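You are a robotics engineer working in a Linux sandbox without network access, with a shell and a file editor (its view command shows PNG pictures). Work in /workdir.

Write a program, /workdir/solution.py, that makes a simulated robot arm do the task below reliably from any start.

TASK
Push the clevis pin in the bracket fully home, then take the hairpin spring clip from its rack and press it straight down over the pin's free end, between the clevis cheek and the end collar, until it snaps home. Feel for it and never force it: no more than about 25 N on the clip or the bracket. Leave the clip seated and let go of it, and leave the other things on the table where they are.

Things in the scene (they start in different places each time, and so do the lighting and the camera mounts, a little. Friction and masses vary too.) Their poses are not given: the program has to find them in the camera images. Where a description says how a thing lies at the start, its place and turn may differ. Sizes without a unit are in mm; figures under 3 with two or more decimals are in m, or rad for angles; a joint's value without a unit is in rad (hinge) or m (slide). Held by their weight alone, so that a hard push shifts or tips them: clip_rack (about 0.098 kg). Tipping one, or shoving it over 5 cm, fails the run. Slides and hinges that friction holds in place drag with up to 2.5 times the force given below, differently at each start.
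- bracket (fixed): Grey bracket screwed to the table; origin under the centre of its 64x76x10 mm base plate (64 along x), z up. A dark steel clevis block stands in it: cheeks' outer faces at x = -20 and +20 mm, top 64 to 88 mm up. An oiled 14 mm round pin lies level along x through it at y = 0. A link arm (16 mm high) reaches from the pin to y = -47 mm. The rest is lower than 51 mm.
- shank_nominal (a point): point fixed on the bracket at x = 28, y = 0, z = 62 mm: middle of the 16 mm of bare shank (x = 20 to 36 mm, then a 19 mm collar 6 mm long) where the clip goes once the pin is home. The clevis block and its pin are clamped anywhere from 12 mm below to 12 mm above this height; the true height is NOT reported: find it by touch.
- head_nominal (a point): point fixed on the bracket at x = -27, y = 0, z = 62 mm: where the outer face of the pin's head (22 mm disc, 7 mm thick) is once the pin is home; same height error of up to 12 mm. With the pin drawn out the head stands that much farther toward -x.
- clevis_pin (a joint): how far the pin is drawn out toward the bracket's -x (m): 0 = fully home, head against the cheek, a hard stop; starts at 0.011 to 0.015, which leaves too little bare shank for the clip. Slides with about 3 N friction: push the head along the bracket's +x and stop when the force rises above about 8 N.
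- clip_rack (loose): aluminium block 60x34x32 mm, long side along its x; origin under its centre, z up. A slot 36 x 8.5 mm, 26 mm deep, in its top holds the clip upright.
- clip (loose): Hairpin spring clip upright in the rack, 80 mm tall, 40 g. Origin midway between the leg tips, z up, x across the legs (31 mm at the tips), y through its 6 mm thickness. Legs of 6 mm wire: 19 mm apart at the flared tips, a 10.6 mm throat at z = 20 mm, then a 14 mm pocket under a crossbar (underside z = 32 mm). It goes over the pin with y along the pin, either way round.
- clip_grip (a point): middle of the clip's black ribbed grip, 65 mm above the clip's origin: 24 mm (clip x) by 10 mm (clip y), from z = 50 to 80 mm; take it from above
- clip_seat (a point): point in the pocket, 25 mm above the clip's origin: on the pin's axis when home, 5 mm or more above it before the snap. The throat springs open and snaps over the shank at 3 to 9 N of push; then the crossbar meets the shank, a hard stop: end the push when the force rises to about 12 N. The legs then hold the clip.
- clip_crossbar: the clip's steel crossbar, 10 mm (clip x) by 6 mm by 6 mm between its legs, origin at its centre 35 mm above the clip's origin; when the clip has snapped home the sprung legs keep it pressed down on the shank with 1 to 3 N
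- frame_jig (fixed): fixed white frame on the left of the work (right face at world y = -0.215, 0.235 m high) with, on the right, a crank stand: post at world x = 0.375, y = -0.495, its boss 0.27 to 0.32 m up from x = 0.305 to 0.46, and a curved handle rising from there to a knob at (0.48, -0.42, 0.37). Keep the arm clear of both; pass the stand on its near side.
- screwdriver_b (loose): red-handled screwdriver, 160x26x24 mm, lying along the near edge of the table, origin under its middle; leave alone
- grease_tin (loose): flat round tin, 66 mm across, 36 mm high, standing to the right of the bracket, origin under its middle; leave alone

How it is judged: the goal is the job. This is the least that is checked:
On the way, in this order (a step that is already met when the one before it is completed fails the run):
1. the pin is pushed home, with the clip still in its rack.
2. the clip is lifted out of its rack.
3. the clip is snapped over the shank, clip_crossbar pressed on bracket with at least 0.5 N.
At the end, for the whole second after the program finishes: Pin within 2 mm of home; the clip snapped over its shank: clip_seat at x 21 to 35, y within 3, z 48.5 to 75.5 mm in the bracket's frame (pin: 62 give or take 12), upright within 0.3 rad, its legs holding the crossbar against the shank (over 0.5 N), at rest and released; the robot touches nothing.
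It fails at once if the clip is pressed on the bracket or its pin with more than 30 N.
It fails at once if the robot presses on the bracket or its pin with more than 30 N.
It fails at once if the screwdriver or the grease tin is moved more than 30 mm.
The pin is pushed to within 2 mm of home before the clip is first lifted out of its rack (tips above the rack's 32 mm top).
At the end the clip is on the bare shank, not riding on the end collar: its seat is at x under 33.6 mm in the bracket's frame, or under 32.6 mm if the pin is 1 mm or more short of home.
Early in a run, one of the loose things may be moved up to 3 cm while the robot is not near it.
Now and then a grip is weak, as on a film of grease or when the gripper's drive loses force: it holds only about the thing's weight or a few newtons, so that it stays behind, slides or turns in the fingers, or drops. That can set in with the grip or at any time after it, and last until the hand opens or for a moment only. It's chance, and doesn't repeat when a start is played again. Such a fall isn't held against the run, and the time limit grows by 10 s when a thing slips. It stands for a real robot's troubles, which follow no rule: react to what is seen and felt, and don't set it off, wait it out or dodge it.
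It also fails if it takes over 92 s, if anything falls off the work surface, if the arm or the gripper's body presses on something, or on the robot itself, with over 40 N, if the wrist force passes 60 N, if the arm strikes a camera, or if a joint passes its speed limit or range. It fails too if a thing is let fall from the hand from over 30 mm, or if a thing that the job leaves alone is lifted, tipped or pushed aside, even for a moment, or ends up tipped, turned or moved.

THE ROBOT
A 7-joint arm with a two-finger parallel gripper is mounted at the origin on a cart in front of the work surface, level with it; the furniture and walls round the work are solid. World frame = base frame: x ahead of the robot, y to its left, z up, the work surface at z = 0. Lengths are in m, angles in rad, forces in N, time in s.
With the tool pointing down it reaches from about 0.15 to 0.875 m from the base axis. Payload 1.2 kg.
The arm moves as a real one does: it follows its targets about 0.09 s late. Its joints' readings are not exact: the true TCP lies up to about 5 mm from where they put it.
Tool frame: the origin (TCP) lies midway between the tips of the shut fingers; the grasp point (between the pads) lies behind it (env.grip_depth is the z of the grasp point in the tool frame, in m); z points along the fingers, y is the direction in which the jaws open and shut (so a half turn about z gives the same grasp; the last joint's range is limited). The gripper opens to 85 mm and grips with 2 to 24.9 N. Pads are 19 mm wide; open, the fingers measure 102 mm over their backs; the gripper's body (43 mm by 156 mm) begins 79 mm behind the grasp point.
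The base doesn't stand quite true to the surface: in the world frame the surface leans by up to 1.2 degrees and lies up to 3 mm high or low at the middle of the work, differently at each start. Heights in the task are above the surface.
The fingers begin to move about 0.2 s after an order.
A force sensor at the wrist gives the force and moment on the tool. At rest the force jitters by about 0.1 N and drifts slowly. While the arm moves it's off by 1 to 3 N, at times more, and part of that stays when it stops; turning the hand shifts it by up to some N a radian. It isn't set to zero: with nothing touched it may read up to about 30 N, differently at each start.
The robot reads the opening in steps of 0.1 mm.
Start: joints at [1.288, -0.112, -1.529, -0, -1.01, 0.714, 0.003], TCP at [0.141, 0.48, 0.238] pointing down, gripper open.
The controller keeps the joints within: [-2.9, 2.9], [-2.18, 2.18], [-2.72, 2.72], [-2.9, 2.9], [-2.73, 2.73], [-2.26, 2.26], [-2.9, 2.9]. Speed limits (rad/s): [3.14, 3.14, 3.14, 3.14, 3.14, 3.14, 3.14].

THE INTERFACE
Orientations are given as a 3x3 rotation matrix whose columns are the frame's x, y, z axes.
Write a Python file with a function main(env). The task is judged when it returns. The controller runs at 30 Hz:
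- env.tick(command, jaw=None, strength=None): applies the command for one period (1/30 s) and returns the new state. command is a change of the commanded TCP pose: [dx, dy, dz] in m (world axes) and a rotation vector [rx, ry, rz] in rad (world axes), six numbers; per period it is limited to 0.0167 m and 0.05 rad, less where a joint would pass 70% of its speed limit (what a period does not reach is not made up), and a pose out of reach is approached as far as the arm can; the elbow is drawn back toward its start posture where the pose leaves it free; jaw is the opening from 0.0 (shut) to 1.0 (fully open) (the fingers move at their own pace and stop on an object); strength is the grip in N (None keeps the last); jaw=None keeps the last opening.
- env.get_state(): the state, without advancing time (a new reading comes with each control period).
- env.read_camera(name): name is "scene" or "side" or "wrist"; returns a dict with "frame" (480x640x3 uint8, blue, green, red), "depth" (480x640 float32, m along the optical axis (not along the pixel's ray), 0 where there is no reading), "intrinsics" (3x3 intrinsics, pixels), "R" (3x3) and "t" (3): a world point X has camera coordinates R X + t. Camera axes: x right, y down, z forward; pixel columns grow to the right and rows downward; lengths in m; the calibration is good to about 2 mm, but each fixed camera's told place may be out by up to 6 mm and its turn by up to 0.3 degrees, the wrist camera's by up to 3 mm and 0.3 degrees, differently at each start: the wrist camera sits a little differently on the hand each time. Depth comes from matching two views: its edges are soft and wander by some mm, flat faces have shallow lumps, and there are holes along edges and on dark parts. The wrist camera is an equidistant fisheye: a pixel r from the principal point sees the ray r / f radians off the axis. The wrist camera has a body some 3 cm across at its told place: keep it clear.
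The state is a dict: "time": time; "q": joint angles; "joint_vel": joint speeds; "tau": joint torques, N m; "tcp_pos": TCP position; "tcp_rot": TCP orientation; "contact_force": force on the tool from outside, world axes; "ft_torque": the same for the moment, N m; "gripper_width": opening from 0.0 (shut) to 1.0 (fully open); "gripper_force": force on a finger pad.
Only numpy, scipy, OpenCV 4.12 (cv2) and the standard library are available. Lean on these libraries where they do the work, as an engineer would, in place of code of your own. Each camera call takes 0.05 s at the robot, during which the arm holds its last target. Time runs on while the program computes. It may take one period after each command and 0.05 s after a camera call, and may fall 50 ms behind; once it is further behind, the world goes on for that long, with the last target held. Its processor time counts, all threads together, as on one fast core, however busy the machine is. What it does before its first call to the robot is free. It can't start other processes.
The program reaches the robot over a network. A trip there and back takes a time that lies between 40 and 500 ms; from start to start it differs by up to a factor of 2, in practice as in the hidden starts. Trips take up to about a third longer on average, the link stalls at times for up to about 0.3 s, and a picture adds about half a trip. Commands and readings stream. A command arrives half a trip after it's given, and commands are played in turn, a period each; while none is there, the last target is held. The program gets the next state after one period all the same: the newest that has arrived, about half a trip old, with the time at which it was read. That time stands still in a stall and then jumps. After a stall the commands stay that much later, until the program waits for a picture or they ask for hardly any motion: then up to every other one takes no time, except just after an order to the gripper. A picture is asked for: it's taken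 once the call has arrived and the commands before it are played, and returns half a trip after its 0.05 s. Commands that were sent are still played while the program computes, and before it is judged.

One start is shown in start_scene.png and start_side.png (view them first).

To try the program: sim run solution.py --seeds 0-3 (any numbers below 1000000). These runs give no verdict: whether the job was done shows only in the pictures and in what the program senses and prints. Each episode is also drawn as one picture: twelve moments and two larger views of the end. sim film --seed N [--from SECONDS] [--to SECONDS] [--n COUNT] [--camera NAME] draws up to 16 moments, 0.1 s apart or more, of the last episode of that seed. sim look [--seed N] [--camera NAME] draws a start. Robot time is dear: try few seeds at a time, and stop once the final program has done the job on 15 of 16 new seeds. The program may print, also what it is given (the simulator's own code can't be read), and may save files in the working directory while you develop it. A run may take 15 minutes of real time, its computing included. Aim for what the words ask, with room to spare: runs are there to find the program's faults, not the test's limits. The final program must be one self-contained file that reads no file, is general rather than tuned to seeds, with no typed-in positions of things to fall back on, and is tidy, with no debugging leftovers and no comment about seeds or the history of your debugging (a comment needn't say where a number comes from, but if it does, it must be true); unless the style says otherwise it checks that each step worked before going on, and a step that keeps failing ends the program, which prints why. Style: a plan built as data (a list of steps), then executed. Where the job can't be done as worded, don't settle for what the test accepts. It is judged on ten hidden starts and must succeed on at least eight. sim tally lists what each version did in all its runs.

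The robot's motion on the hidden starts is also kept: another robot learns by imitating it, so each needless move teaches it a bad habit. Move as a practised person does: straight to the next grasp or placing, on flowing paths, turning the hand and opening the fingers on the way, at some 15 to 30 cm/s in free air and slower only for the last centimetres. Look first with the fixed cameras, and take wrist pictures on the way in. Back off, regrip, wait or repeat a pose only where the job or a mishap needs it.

View /workdir/start_scene.png

View /workdir/start_side.png

```bash
cd /workdir; ls -la; sim --help; sim run --help; sim look --help; sim film --help; nproc; python3 -c "import numpy, scipy, cv2; print(numpy.__version__, scipy.__version__, cv2.__version__)"; python3 -c "import matplotlib"
```

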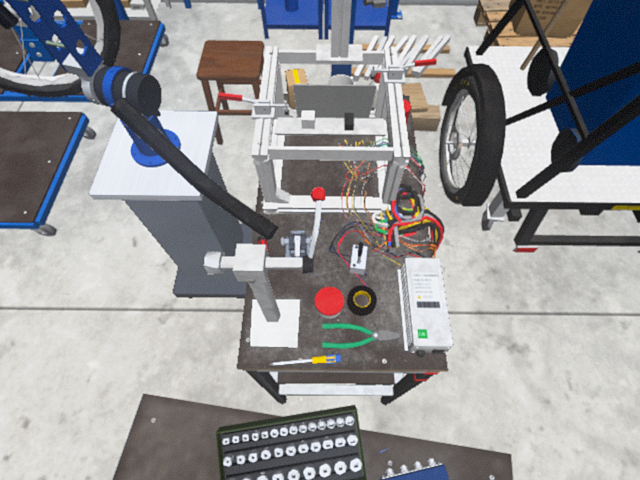

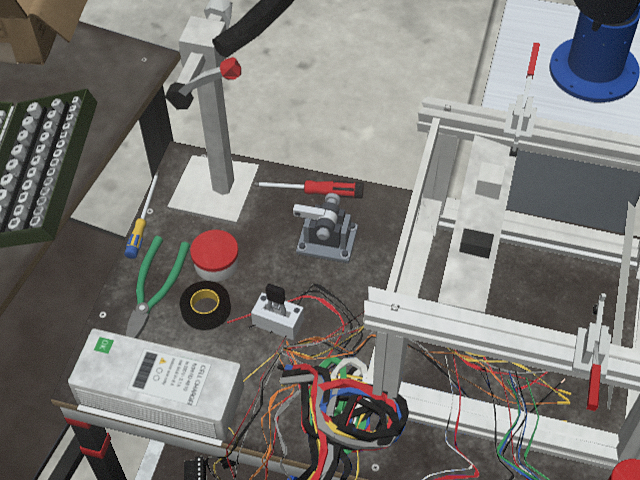

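```text
total 1108
drwxr-xr-x  3 agent agent   4096 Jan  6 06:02 .
drwxr-xr-x 23 root  root    4096 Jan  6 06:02 ..
drwxr-xr-x  2 agent agent   4096 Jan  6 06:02 pics
-rw-r--r--  1 agent agent 543371 Jan  1  1970 start_scene.png
-rw-r--r--  1 agent agent 573907 Jan  1  1970 start_side.png
usage: sim [-h] {run,look,film,tally} ...

positional arguments:
  {run,look,film,tally}

options:
  -h, --help            show this help message and exit
usage: sim run [-h] [--seeds SEEDS] [--film] program

positional arguments:
  program

options:
  -h, --help     show this help message and exit
  --seeds SEEDS
  --film
usage: sim look [-h] [--seed SEED] [--camera CAMERA]

options:
  -h, --help       show this help message and exit
  --seed SEED
  --camera CAMERA
usage: sim film [-h] [--seed SEED] [--from START] [--to STOP] [--n N]
                [--camera CAMERA]

options:
  -h, --help       show this help message and exit
  --seed SEED
  --from START
  --to STOP
  --n N
  --camera CAMERA
4
2.3.5 1.16.1 4.12.0
Traceback (most recent call last):
  File "<string>", line 1, in <module>
    import matplotlib
ModuleNotFoundError: No module named 'matplotlib'
```

```bash
cd /workdir; mkdir -p data; cat > cap.py <<'E'
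import numpy as np, pickle, time, os
def main(env):
    s=env.get_state()
    print(s, env.grip_depth, [a for a in dir(env) if not a.startswith('_')])
    d={'s':s}
    for n in ('scene','side','wrist'):
        d[n]=env.read_camera(n)
        print(n, env.get_state()['time'], d[n]['intrinsics'], d[n]['R'], -d[n]['R'].T@d[n]['t'], d[n].keys())
    k=len(os.listdir('data'))
    pickle.dump(d,open('data/start_%d_%d.pkl'%(k,int(abs(s['contact_force'][0])*1000)),'wb'))
E
sim run cap.py --seeds 0-3; ls data pics
```

```text
seed 0: ran (2.18 s)
  peaks (forces smoothed over 0.04 s; joint_speed as a share of its limit): {'wrist_N': 0.04, 'joint_speed': 0.0}
  printed:
    {'time': 0.0, 'q': array([ 1.29103862e+00, -1.07908372e-01, -1.52945187e+00,  3.16014546e-05,
           -1.01576842e+00,  7.11239237e-01,  3.50709519e-03]), 'joint_vel': array([-3.10489900e-03, -1.34150911e-03, -2.36407365e-03, -1.41007532e-03,
           -6.89832095e-04,  5.67761085e-03, -1.69608660e-06]), 'tau': array([ -0.07957504, -12.99920795,  18.064876  ,  -0.53250236,
             1.27529936,   0.02639191,   0.04329695]), 'tcp_pos': array([0.13910788, 0.47870989, 0.23617453]), 'tcp_rot': array([[-2.79480423e-01, -9.60149408e-01, -1.95138849e-03],
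           [-9.60126175e-01,  2.79487236e-01, -6.67929830e-03],
           [ 6.95851248e-03,  6.84605055e-06, -9.99975789e-01]]), 'contact_force': array([  8.48352685,  16.62279386, -27.86342951]), 'ft_torque': array([ 0.70831801, -0.06196618,  0.17751124]), 'gripper_force': 0.0, 'gripper_width': 1.0006145119357126} -0.0115 ['PlanningError', 'get_state', 'grip_depth', 'read_camera', 'tick']
    scene 0.2083 [[375.88796892   0.         326.03723451]
     [  0.         375.88796892 237.11287181]
     [  0.           0.           1.        ]] [[ 0.99984401  0.00407804 -0.01718515]
     [-0.00513233 -0.86391611 -0.50360958]
     [-0.01690027  0.50361922 -0.86376042]] [ 0.49266005 -0.77314291  0.80187458] dict_keys(['frame', 'depth', 'intrinsics', 'R', 't'])
    side 0.5167 [[1.00780554e+03 0.00000000e+00 3.08673998e+02]
     [0.00000000e+00 1.00780554e+03 2.37049103e+02]
     [0.00000000e+00 0.00000000e+00 1.00000000e+00]] [[-0.29166299  0.95651058  0.00449597]
     [ 0.79382375  0.24467286 -0.55675761]
     [-0.53364459 -0.15881658 -0.83066283]] [ 1.18597784 -0.14248662  1.16874524] dict_keys(['frame', 'depth', 'intrinsics', 'R', 't'])
    wrist 0.8167 [[371.64829954   0.         321.89837948]
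     [  0.         371.64829954 240.4106644 ]
     [  0.           0.           1.        ]] [[ 9.60179120e-01 -2.79384929e-01 -3.44586079e-04]
     [-2.68294626e-01 -9.22407058e-01  2.77818669e-01]
     [-7.79361977e-02 -2.66663235e-01 -9.60633472e-01]] [0.1460923  0.55340201 0.3864073 ] dict_keys(['frame', 'depth', 'intrinsics', 'R', 't'])
seed 1: ran (2.11 s)
  peaks (forces smoothed over 0.04 s; joint_speed as a share of its limit): {'wrist_N': 0.46, 'joint_speed': 0.0}
  printed:
    {'time': 0.0, 'q': array([ 1.29128533, -0.10784094, -1.53380486,  0.00328946, -1.01577437,
            0.71304253,  0.0035901 ]), 'joint_vel': array([-1.38071809e-03,  2.29077246e-03,  1.50951993e-03,  3.59171501e-03,
           -1.03267163e-03, -6.15268583e-05,  6.89008864e-04]), 'tau': array([ -0.33105457, -12.74020852,  15.3370079 ,  -0.33962113,
             1.34899607,   0.0213331 ,   0.04254242]), 'tcp_pos': array([0.1371471 , 0.47718448, 0.23380016]), 'tcp_rot': array([[-0.27881353, -0.96032146, -0.00676093],
           [-0.96025456,  0.27887704, -0.0117805 ],
           [ 0.01319854,  0.00320765, -0.99990775]]), 'contact_force': array([  2.5631142, -15.6206532,  -7.1788552]), 'ft_torque': array([ 0.02367323, -0.0833892 ,  0.17986447]), 'gripper_force': 0.0, 'gripper_width': 1.0006145119357126} -0.0115 ['PlanningError', 'get_state', 'grip_depth', 'read_camera', 'tick']
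    scene 0.1833 [[375.88796892   0.         326.03723451]
     [  0.         375.88796892 237.11287181]
     [  0.           0.           1.        ]] [[ 9.99471945e-01 -2.78282940e-02 -1.67755208e-02]
     [-3.24826518e-02 -8.69066822e-01 -4.93627122e-01]
     [-8.42247881e-04  4.93911373e-01 -8.69511844e-01]] [ 0.52191369 -0.74492097  0.80668915] dict_keys(['frame', 'depth', 'intrinsics', 'R', 't'])
    side 0.4667 [[1.00780554e+03 0.00000000e+00 3.08673998e+02]
     [0.00000000e+00 1.00780554e+03 2.37049103e+02]
     [0.00000000e+00 0.00000000e+00 1.00000000e+00]] [[-0.29991793  0.95396239 -0.00223639]
     [ 0.78449781  0.24530445 -0.5695515 ]
     [-0.54278211 -0.17257315 -0.82195261]] [ 1.22272673 -0.12319872  1.17505294] dict_keys(['frame', 'depth', 'intrinsics', 'R', 't'])
    wrist 0.7333 [[371.64829954   0.         321.89837948]
     [  0.         371.64829954 240.4106644 ]
     [  0.           0.           1.        ]] [[ 0.96032602 -0.27885888 -0.00341434]
     [-0.26643284 -0.92101289  0.28416333]
     [-0.08238612 -0.27197975 -0.95876981]] [0.14485529 0.55256685 0.3835595 ] dict_keys(['frame', 'depth', 'intrinsics', 'R', 't'])
seed 2: ran (2.14 s)
  peaks (forces smoothed over 0.04 s; joint_speed as a share of its limit): {'wrist_N': 0.22, 'joint_speed': 0.01}
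  printed:
    {'time': 0.0, 'q': array([ 1.2870181 , -0.10784996, -1.53382961,  0.00288895, -1.01555598,
            0.71112221,  0.00345571]), 'joint_vel': array([ 0.00178088,  0.0033919 , -0.00078813, -0.00082785, -0.00626267,
            0.00413568,  0.00038298]), 'tau': array([-3.74887965e-02, -1.31288676e+01,  1.52768272e+01, -2.89750128e-01,
            1.27418289e+00,  5.01122590e-02, -7.53316258e-03]), 'tcp_pos': array([0.13952431, 0.47718041, 0.2338032 ]), 'tcp_rot': array([[-0.28285322, -0.95914544, -0.00583796],
           [-0.95909927,  0.2828994 , -0.00982393],
           [ 0.01107414,  0.00282045, -0.9999347 ]]), 'contact_force': array([ -0.63145321,  -6.13853385, -23.85140663]), 'ft_torque': array([-0.08902994, -0.33968115,  0.08898049]), 'gripper_force': 0.0, 'gripper_width': 1.0006145119357126} -0.0115 ['PlanningError', 'get_state', 'grip_depth', 'read_camera', 'tick']
    scene 0.2 [[375.88796892   0.         326.03723451]
     [  0.         375.88796892 237.11287181]
     [  0.           0.           1.        ]] [[ 0.99996145  0.00436154  0.00762011]
     [ 0.00757413 -0.86748706 -0.49740209]
     [ 0.00444091  0.49744063 -0.86748665]] [ 0.48486613 -0.77571828  0.80594743] dict_keys(['frame', 'depth', 'intrinsics', 'R', 't'])
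    side 0.4917 [[1.00780554e+03 0.00000000e+00 3.08673998e+02]
     [0.00000000e+00 1.00780554e+03 2.37049103e+02]
     [0.00000000e+00 0.00000000e+00 1.00000000e+00]] [[-0.25679837  0.96645534  0.00432167]
     [ 0.81133241  0.21800591 -0.54241418]
     [-0.52516123 -0.13578477 -0.8401001 ]] [ 1.20406496 -0.14598763  1.18701673] dict_keys(['frame', 'depth', 'intrinsics', 'R', 't'])
    wrist 0.7667 [[371.64829954   0.         321.89837948]
     [  0.         371.64829954 240.4106644 ]
     [  0.           0.           1.        ]] [[ 0.95917142 -0.28280749 -0.00318026]
     [-0.27048043 -0.92053278  0.28188602]
     [-0.08264701 -0.26951682 -0.95944263]] [0.14734138 0.55228997 0.38374345] dict_keys(['frame', 'depth', 'intrinsics', 'R', 't'])
seed 3: ran (2.18 s)
  peaks (forces smoothed over 0.04 s; joint_speed as a share of its limit): {'wrist_N': 0.25, 'joint_speed': 0.01}
  printed:
    {'time': 0.0, 'q': array([ 1.28510556e+00, -1.07842317e-01, -1.53381459e+00,  1.37998884e-04,
           -1.01554745e+00,  7.11105387e-01,  3.07027160e-03]), 'joint_vel': array([ 3.00797280e-04,  3.84113246e-03, -2.39634720e-03,  2.26831090e-05,
           -5.18991550e-03,  6.74854413e-05, -9.23412458e-05]), 'tau': array([  0.23815153, -13.06453321,  15.29315593,  -0.52828313,
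             1.27979932,   0.0723163 ,   0.05242063]), 'tcp_pos': array([0.14152685, 0.4766058 , 0.2338151 ]), 'tcp_rot': array([[-2.84727089e-01, -9.58603144e-01, -3.23990804e-03],
           [-9.58545130e-01,  2.84745503e-01, -1.05466480e-02],
           [ 1.10325992e-02,  1.02681678e-04, -9.99939134e-01]]), 'contact_force': array([ 7.77723667, -0.16545875,  0.46419819]), 'ft_torque': array([-0.0069132 , -0.09945972,  0.05401262]), 'gripper_force': 0.0, 'gripper_width': 1.0006145119357126} -0.0115 ['PlanningError', 'get_state', 'grip_depth', 'read_camera', 'tick']
    scene 0.2083 [[375.88796892   0.         326.03723451]
     [  0.         375.88796892 237.11287181]
     [  0.           0.           1.        ]] [[ 0.9987238   0.03777357  0.03352507]
     [ 0.04954954 -0.8613444  -0.50559931]
     [ 0.00977834  0.50661521 -0.86211682]] [ 0.48111033 -0.75750007  0.81192258] dict_keys(['frame', 'depth', 'intrinsics', 'R', 't'])
    side 0.5167 [[1.00780554e+03 0.00000000e+00 3.08673998e+02]
     [0.00000000e+00 1.00780554e+03 2.37049103e+02]
     [0.00000000e+00 0.00000000e+00 1.00000000e+00]] [[-0.2893284   0.957183    0.00947534]
     [ 0.81661547  0.25197935 -0.51927409]
     [-0.49942792 -0.14250304 -0.85455523]] [ 1.16165833 -0.13882729  1.19129489] dict_keys(['frame', 'depth', 'intrinsics', 'R', 't'])
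    wrist 0.7917 [[371.64829954   0.         321.89837948]
     [  0.         371.64829954 240.4106644 ]
     [  0.           0.           1.        ]] [[ 9.58628520e-01 -2.84659857e-01 -3.55546695e-04]
     [-2.73011191e-01 -9.19752362e-01  2.81993763e-01]
     [-8.05993193e-02 -2.70230196e-01 -9.59416172e-01]] [0.149114   0.55177554 0.38368846] dict_keys(['frame', 'depth', 'intrinsics', 'R', 't'])
4 run
data:
start_0_7777.pkl
start_1_2563.pkl
start_2_8483.pkl
start_3_631.pkl

pics:
```

```bash
cd /workdir; cat > v.py <<'E'
import numpy as np, pickle, cv2, glob
def cloud(c, fish=False):
    K=c['intrinsics']; d=c['depth']; v,u=np.mgrid[:480,:640]
    x=(u-K[0,2])/K[0,0]; y=(v-K[1,2])/K[1,1]
    if fish:
        r=np.hypot(x,y)+1e-9; s=np.tan(np.minimum(r,1.5))/r; x=x*s;y=y*s
    P=np.stack([x*d,y*d,d],-1)
    return (P-c['t'])@c['R']
def top(c,fish=False,res=0.001,x0=.25,x1=.8,y0=-.6,y1=-.15,zmax=.12):
    P=cloud(c,fish); m=(c['depth']>0)&(P[...,2]<zmax)&(P[...,2]>-.02)
    p=P[m]; col=c['frame'][m]; o=np.argsort(p[:,2]); p=p[o]; col=col[o]
    W=int((y1-y0)/res);H=int((x1-x0)/res)
    i=((x1-p[:,0])/res).astype(int); j=((y1-p[:,1])/res).astype(int)
    k=(i>=0)&(i<H)&(j>=0)&(j<W)
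    im=np.zeros((H,W,3),np.uint8); h=np.zeros((H,W),np.uint8)
    im[i[k],j[k]]=col[k]; h[i[k],j[k]]=np.clip((p[k,2]+.01)/(zmax+.01)*255,1,255)
    hc=cv2.applyColorMap(h,cv2.COLORMAP_TURBO); hc[h==0]=0
    return im,hc
if __name__=='__main__':
    rows=[];r2=[]
    for f in sorted(glob.glob('data/start*')):
        d=pickle.load(open(f,'rb'))
        c=d['side']; 
        im,h=top(c); rows.append(np.vstack([im,h]))
        P=cloud(c); hh=cv2.applyColorMap(np.clip((P[...,2]+.01)/.13*255,0,255).astype(np.uint8),cv2.COLORMAP_TURBO); hh[c['depth']==0]=0
        r2.append(np.vstack([cv2.resize(a[130:400,170:430],None,fx=2,fy=2,interpolation=cv2.INTER_CUBIC) for a in (c['frame'],hh)]))
    cv2.imwrite('pics/top.png',np.hstack(rows)); cv2.imwrite('pics/crop.png',np.hstack(r2))
    cv2.imwrite('pics/w.png',d['wrist']['frame'])
E
python3 v.py
```

View /workdir/pics/top.png

View /workdir/pics/crop.png

View /workdir/pics/w.png

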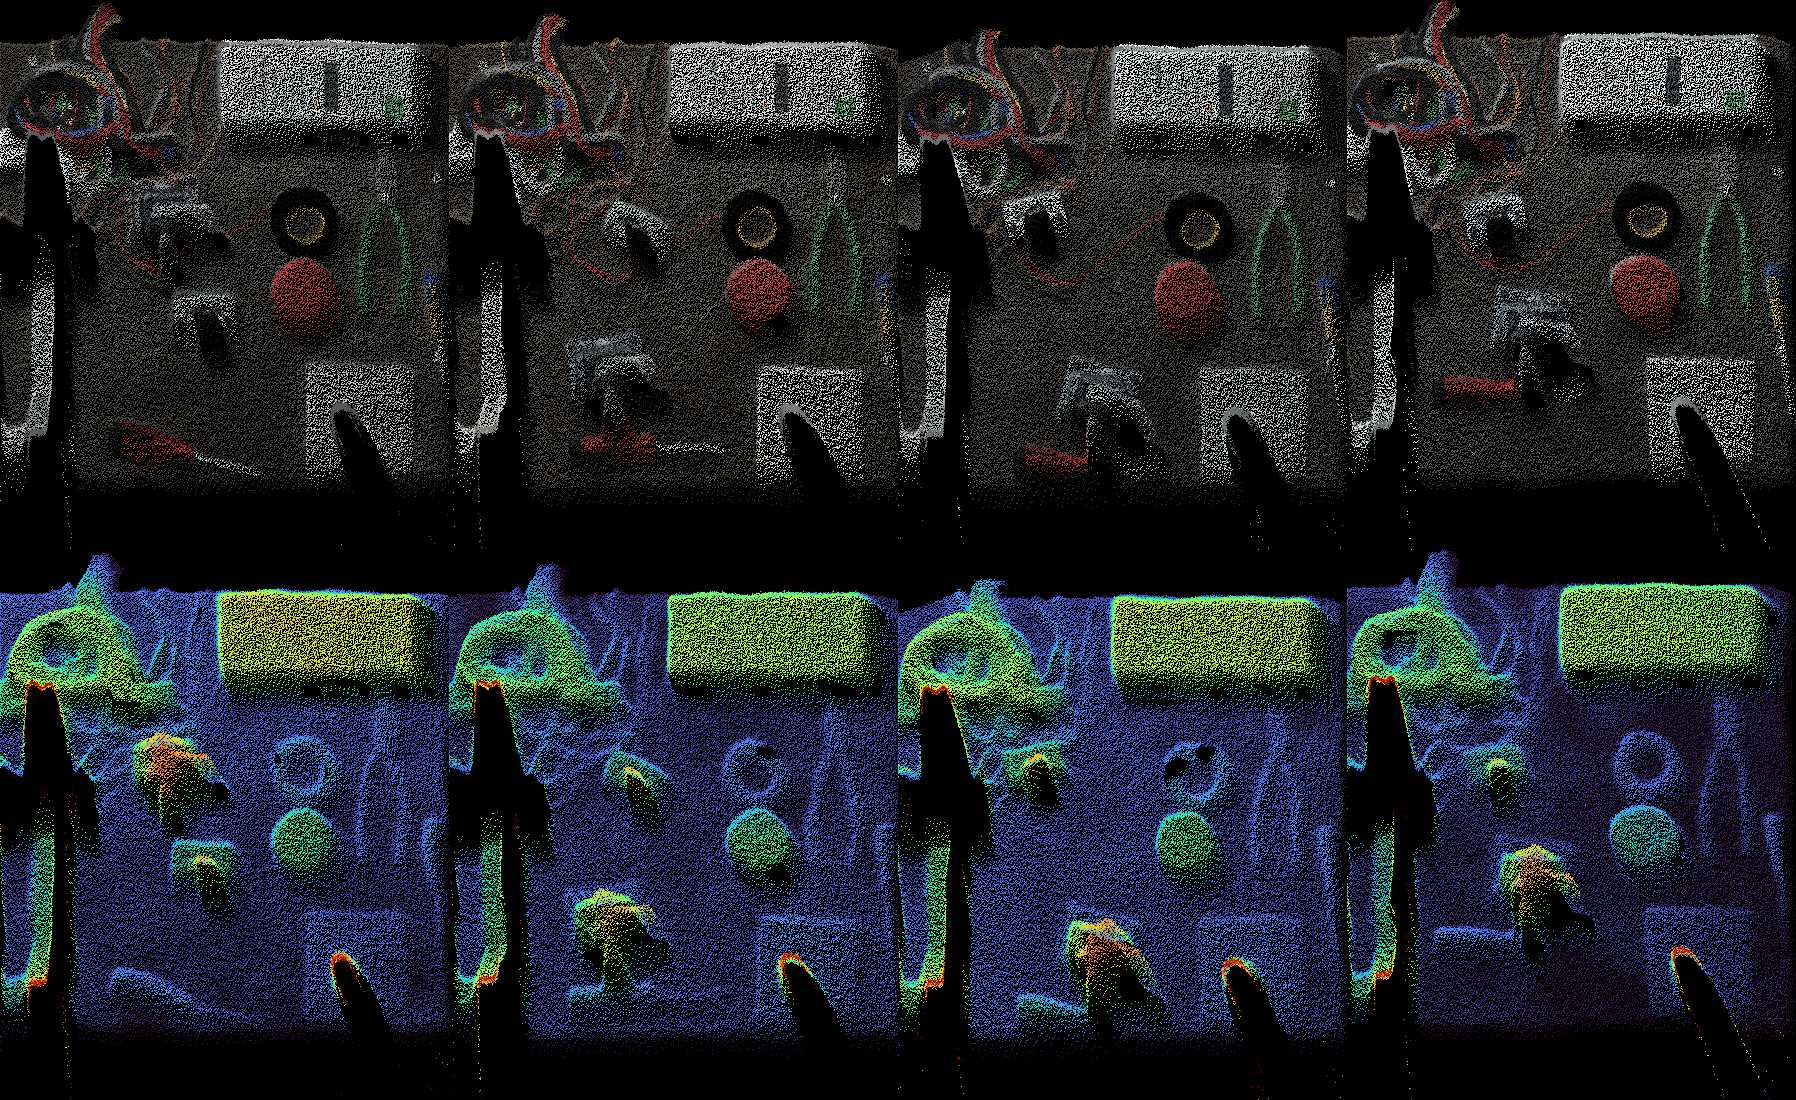

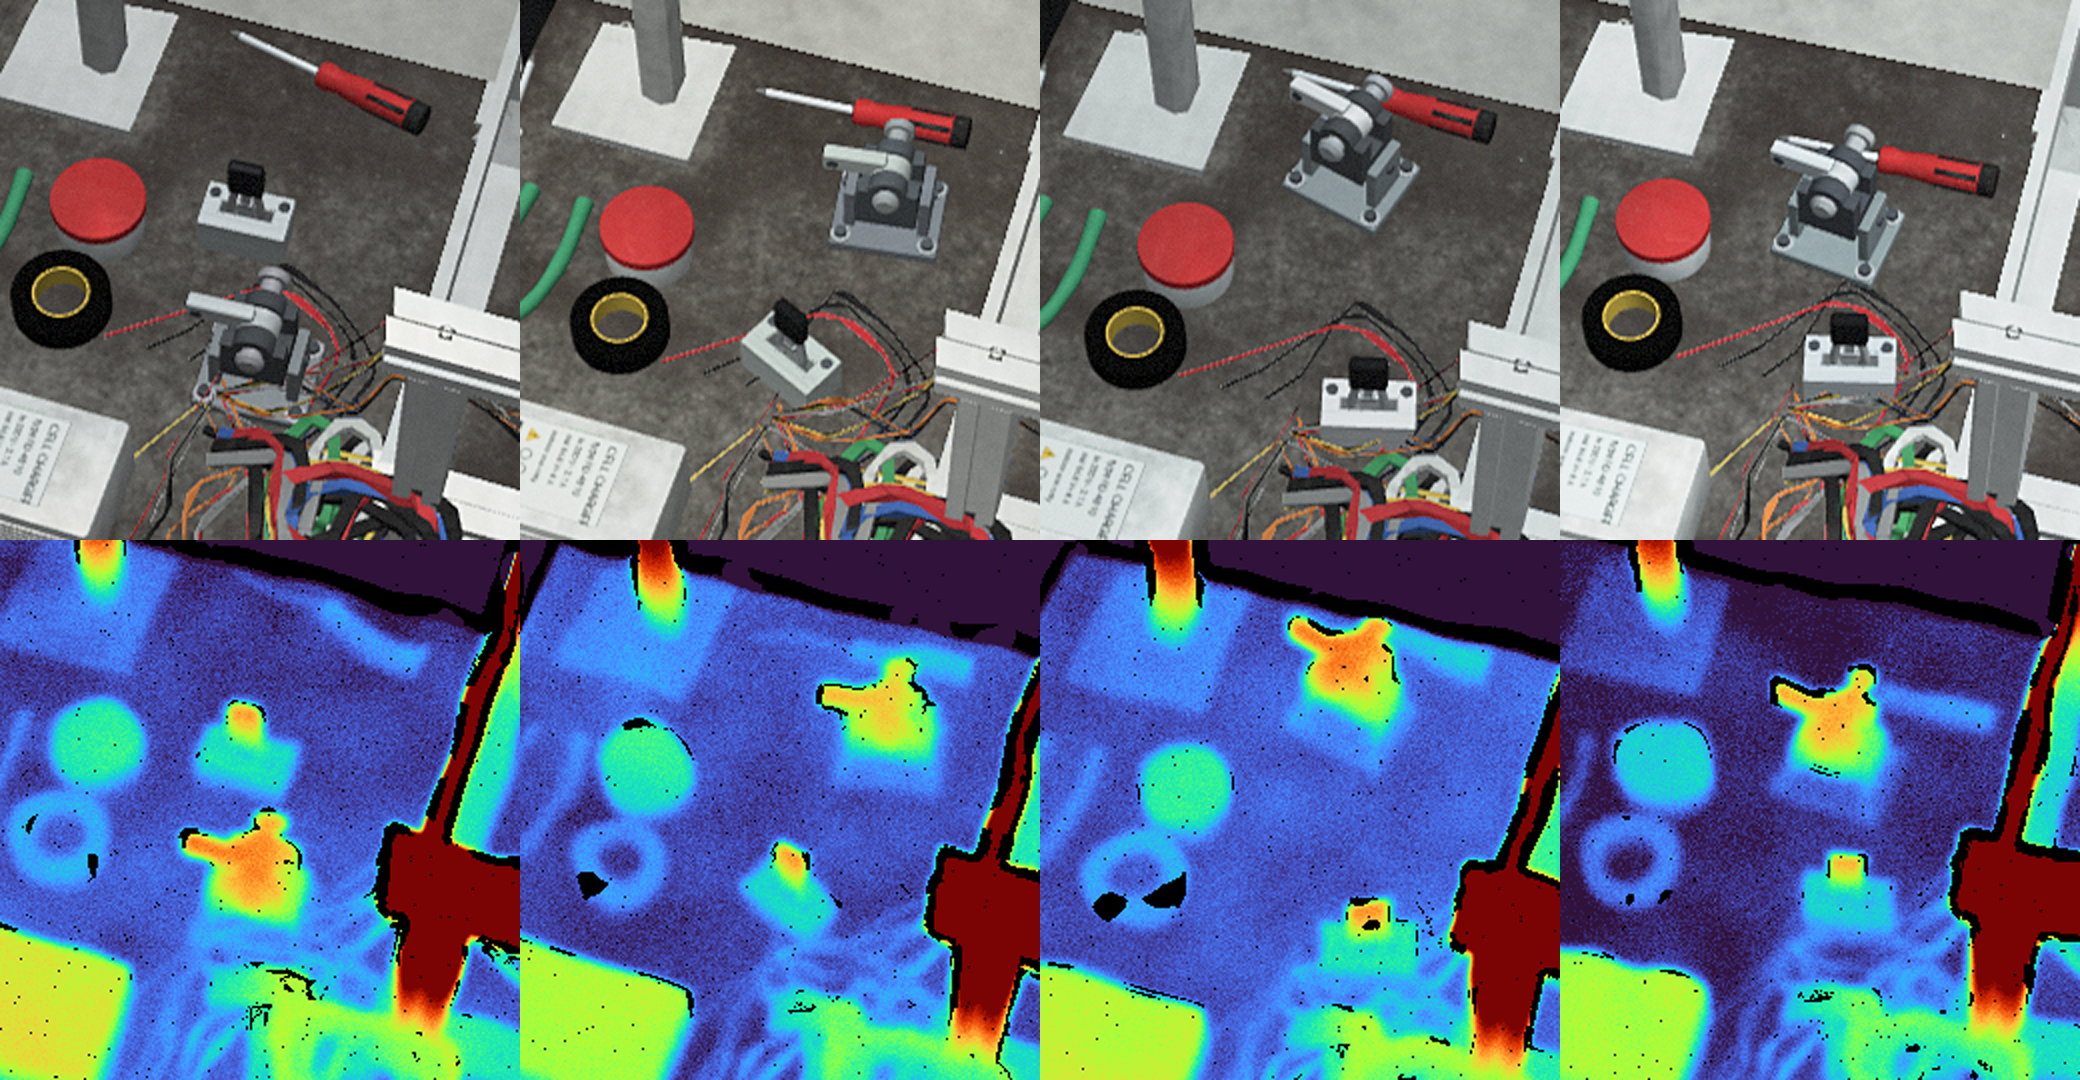

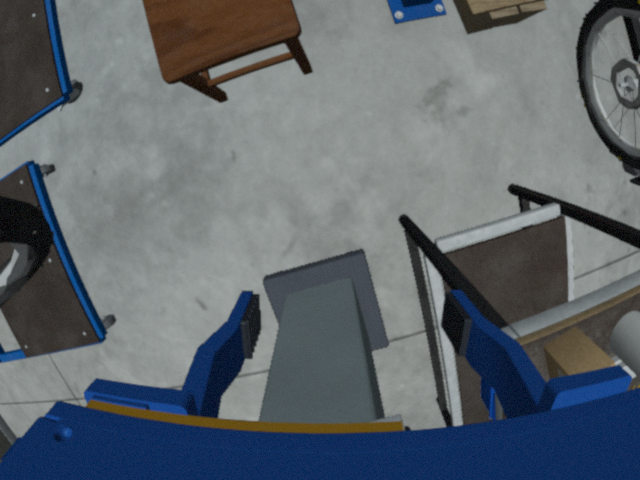

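```bash
cd /workdir; cat > v2.py <<'E'
from v import *
d=pickle.load(open('data/start_2_8483.pkl','rb'))
res=.002;x0,x1,y0,y1=-.3,1.0,-.8,.9
H=int((x1-x0)/res);W=int((y1-y0)/res)
h=np.full((H,W),-1.);im=np.zeros((H,W,3),np.uint8)
Ps=[];Cs=[]
for f in glob.glob('data/start*'):
  d=pickle.load(open(f,'rb'))
  for n in('scene','side'):
    c=d[n];P=cloud(c);m=(c['depth']>0)&(P[...,2]>-.05);Ps.append(P[m]);Cs.append(c['frame'][m])
p=np.vstack(Ps);col=np.vstack(Cs);o=np.argsort(p[:,2]);p=p[o];col=col[o]
i=((x1-p[:,0])/res).astype(int); j=((y1-p[:,1])/res).astype(int)
k=(i>=0)&(i<H)&(j>=0)&(j<W);h[i[k],j[k]]=p[k,2];im[i[k],j[k]]=col[k]
hc=cv2.applyColorMap(np.clip(h/.6*255,0,255).astype(np.uint8),cv2.COLORMAP_TURBO);hc[h<-.5]=0
for a in(im,hc):
  for x in np.arange(-.2,1,.1):
    cv2.line(a,(0,int((x1-x)/res)),(W,int((x1-x)/res)),(90,90,90));cv2.putText(a,'%.1f'%x,(0,int((x1-x)/res)),0,.4,(255,255,255))
  for y in np.arange(-.7,.9,.1):
    cv2.line(a,(int((y1-y)/res),0),(int((y1-y)/res),H),(90,90,90));cv2.putText(a,'%.1f'%y,(int((y1-y)/res),12),0,.4,(255,255,255))
cv2.imwrite('pics/map.png',np.hstack([im,hc]))
np.set_printoptions(linewidth=250)
print('   y',np.round(np.arange(.6,-.6,-.05)*100).astype(int))
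for x in np.arange(.8,.1,-.05):
  print('%.2f'%x,np.array([int(100*max(-.01,np.percentile(np.r_[-1,h[int((x1-x-.025)/res):int((x1-x+.025)/res),int((y1-y-.025)/res):int((y1-y+.025)/res)].ravel()],99.5))) for y in np.arange(.6,-.6,-.05)]))
E
python3 v2.py; sim look --seed 5 --camera scene; ls pics
```

View /workdir/pics/map.png

```text
   y [ 60  55  50  45  40  35  30  25  20  15  10   5   0  -5 -10 -15 -20 -25 -30 -35 -40 -45 -50 -55]
0.80 [-1 -1 -1 -1 -1 -1 -1 -1 -1 -1 -1 -1 -1 -1 -1 -1  0  2 -1 -1 -1 -1 -1 -1]
0.75 [-1 -1 -1 -1 -1 -1  6 11  3 18  8 27 29  3  2  4  5  6  2  6  7  7  7  7]
0.70 [-1 -1 -1 -1 -1 -1 -1 -1 15 17 22 27 29 14 16  8 18  6  6  6  7  7  7  7]
0.65 [-1 -1 -1 -1 -1 -1 10 13 16 24 25 26 27 24 24 24 24 24  6  5  7  7  7  6]
0.60 [-1 -1 -1 -1 -1 -1  0 10 18 23 25 25 26 22 23 23 24 20  9  9  1  3  2  2]
0.55 [-1 -1  7 11  9 19 -1  8 28 31 37 35 20 20 25 25 24  7  8  8  4  4  3  2]
0.50 [-1 -1 -1 -1 14 19 14 15 10 33 38 35 12 20 23 23 24  9 16 26 38 38 32  2]
0.45 [-1 -1 -1 -1 -1 -1 -1 15  9 24 25 25 13 20 26 26 24 12 15 24 38 38 33  2]
0.40 [-1 -1 -1 -1 -1 -1 12 13 16 23 24 20 22 23 26 23 24  4  7 10 32 35 33 29]
0.35 [-1 -1 -1 -1 -1 -1  5  8 19 24 25 24 24 25 27 24 24 24  6 23 36 36 32 31]
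0.30 [-1 -1 -1  0 -1 -1 -1 10 13  6 12 20 22 25 29 21 22  8 15 39 39 31 31 19]
0.25 [-1 -1 -1 -1 -1 -1 -1 -1 -1  4  8 14 18 25 29  7 15 19 38 44 41 20 19  6]
0.20 [-1 -1 -1 -1 -1 -1 -1 -1  3 -1  9  1 11 10 24  5 10 22 45 46 -1 -1 17 11]
0.15 [-1 -1 -1 -1 -1 -1 -1 -1 -1  2  2  4  5  6 19  6 25 38 43 -1 -1 -1  9  8]
picture: /workdir/pics/look_1.png
crop.png
look_1.png
map.png
top.png
w.png
```

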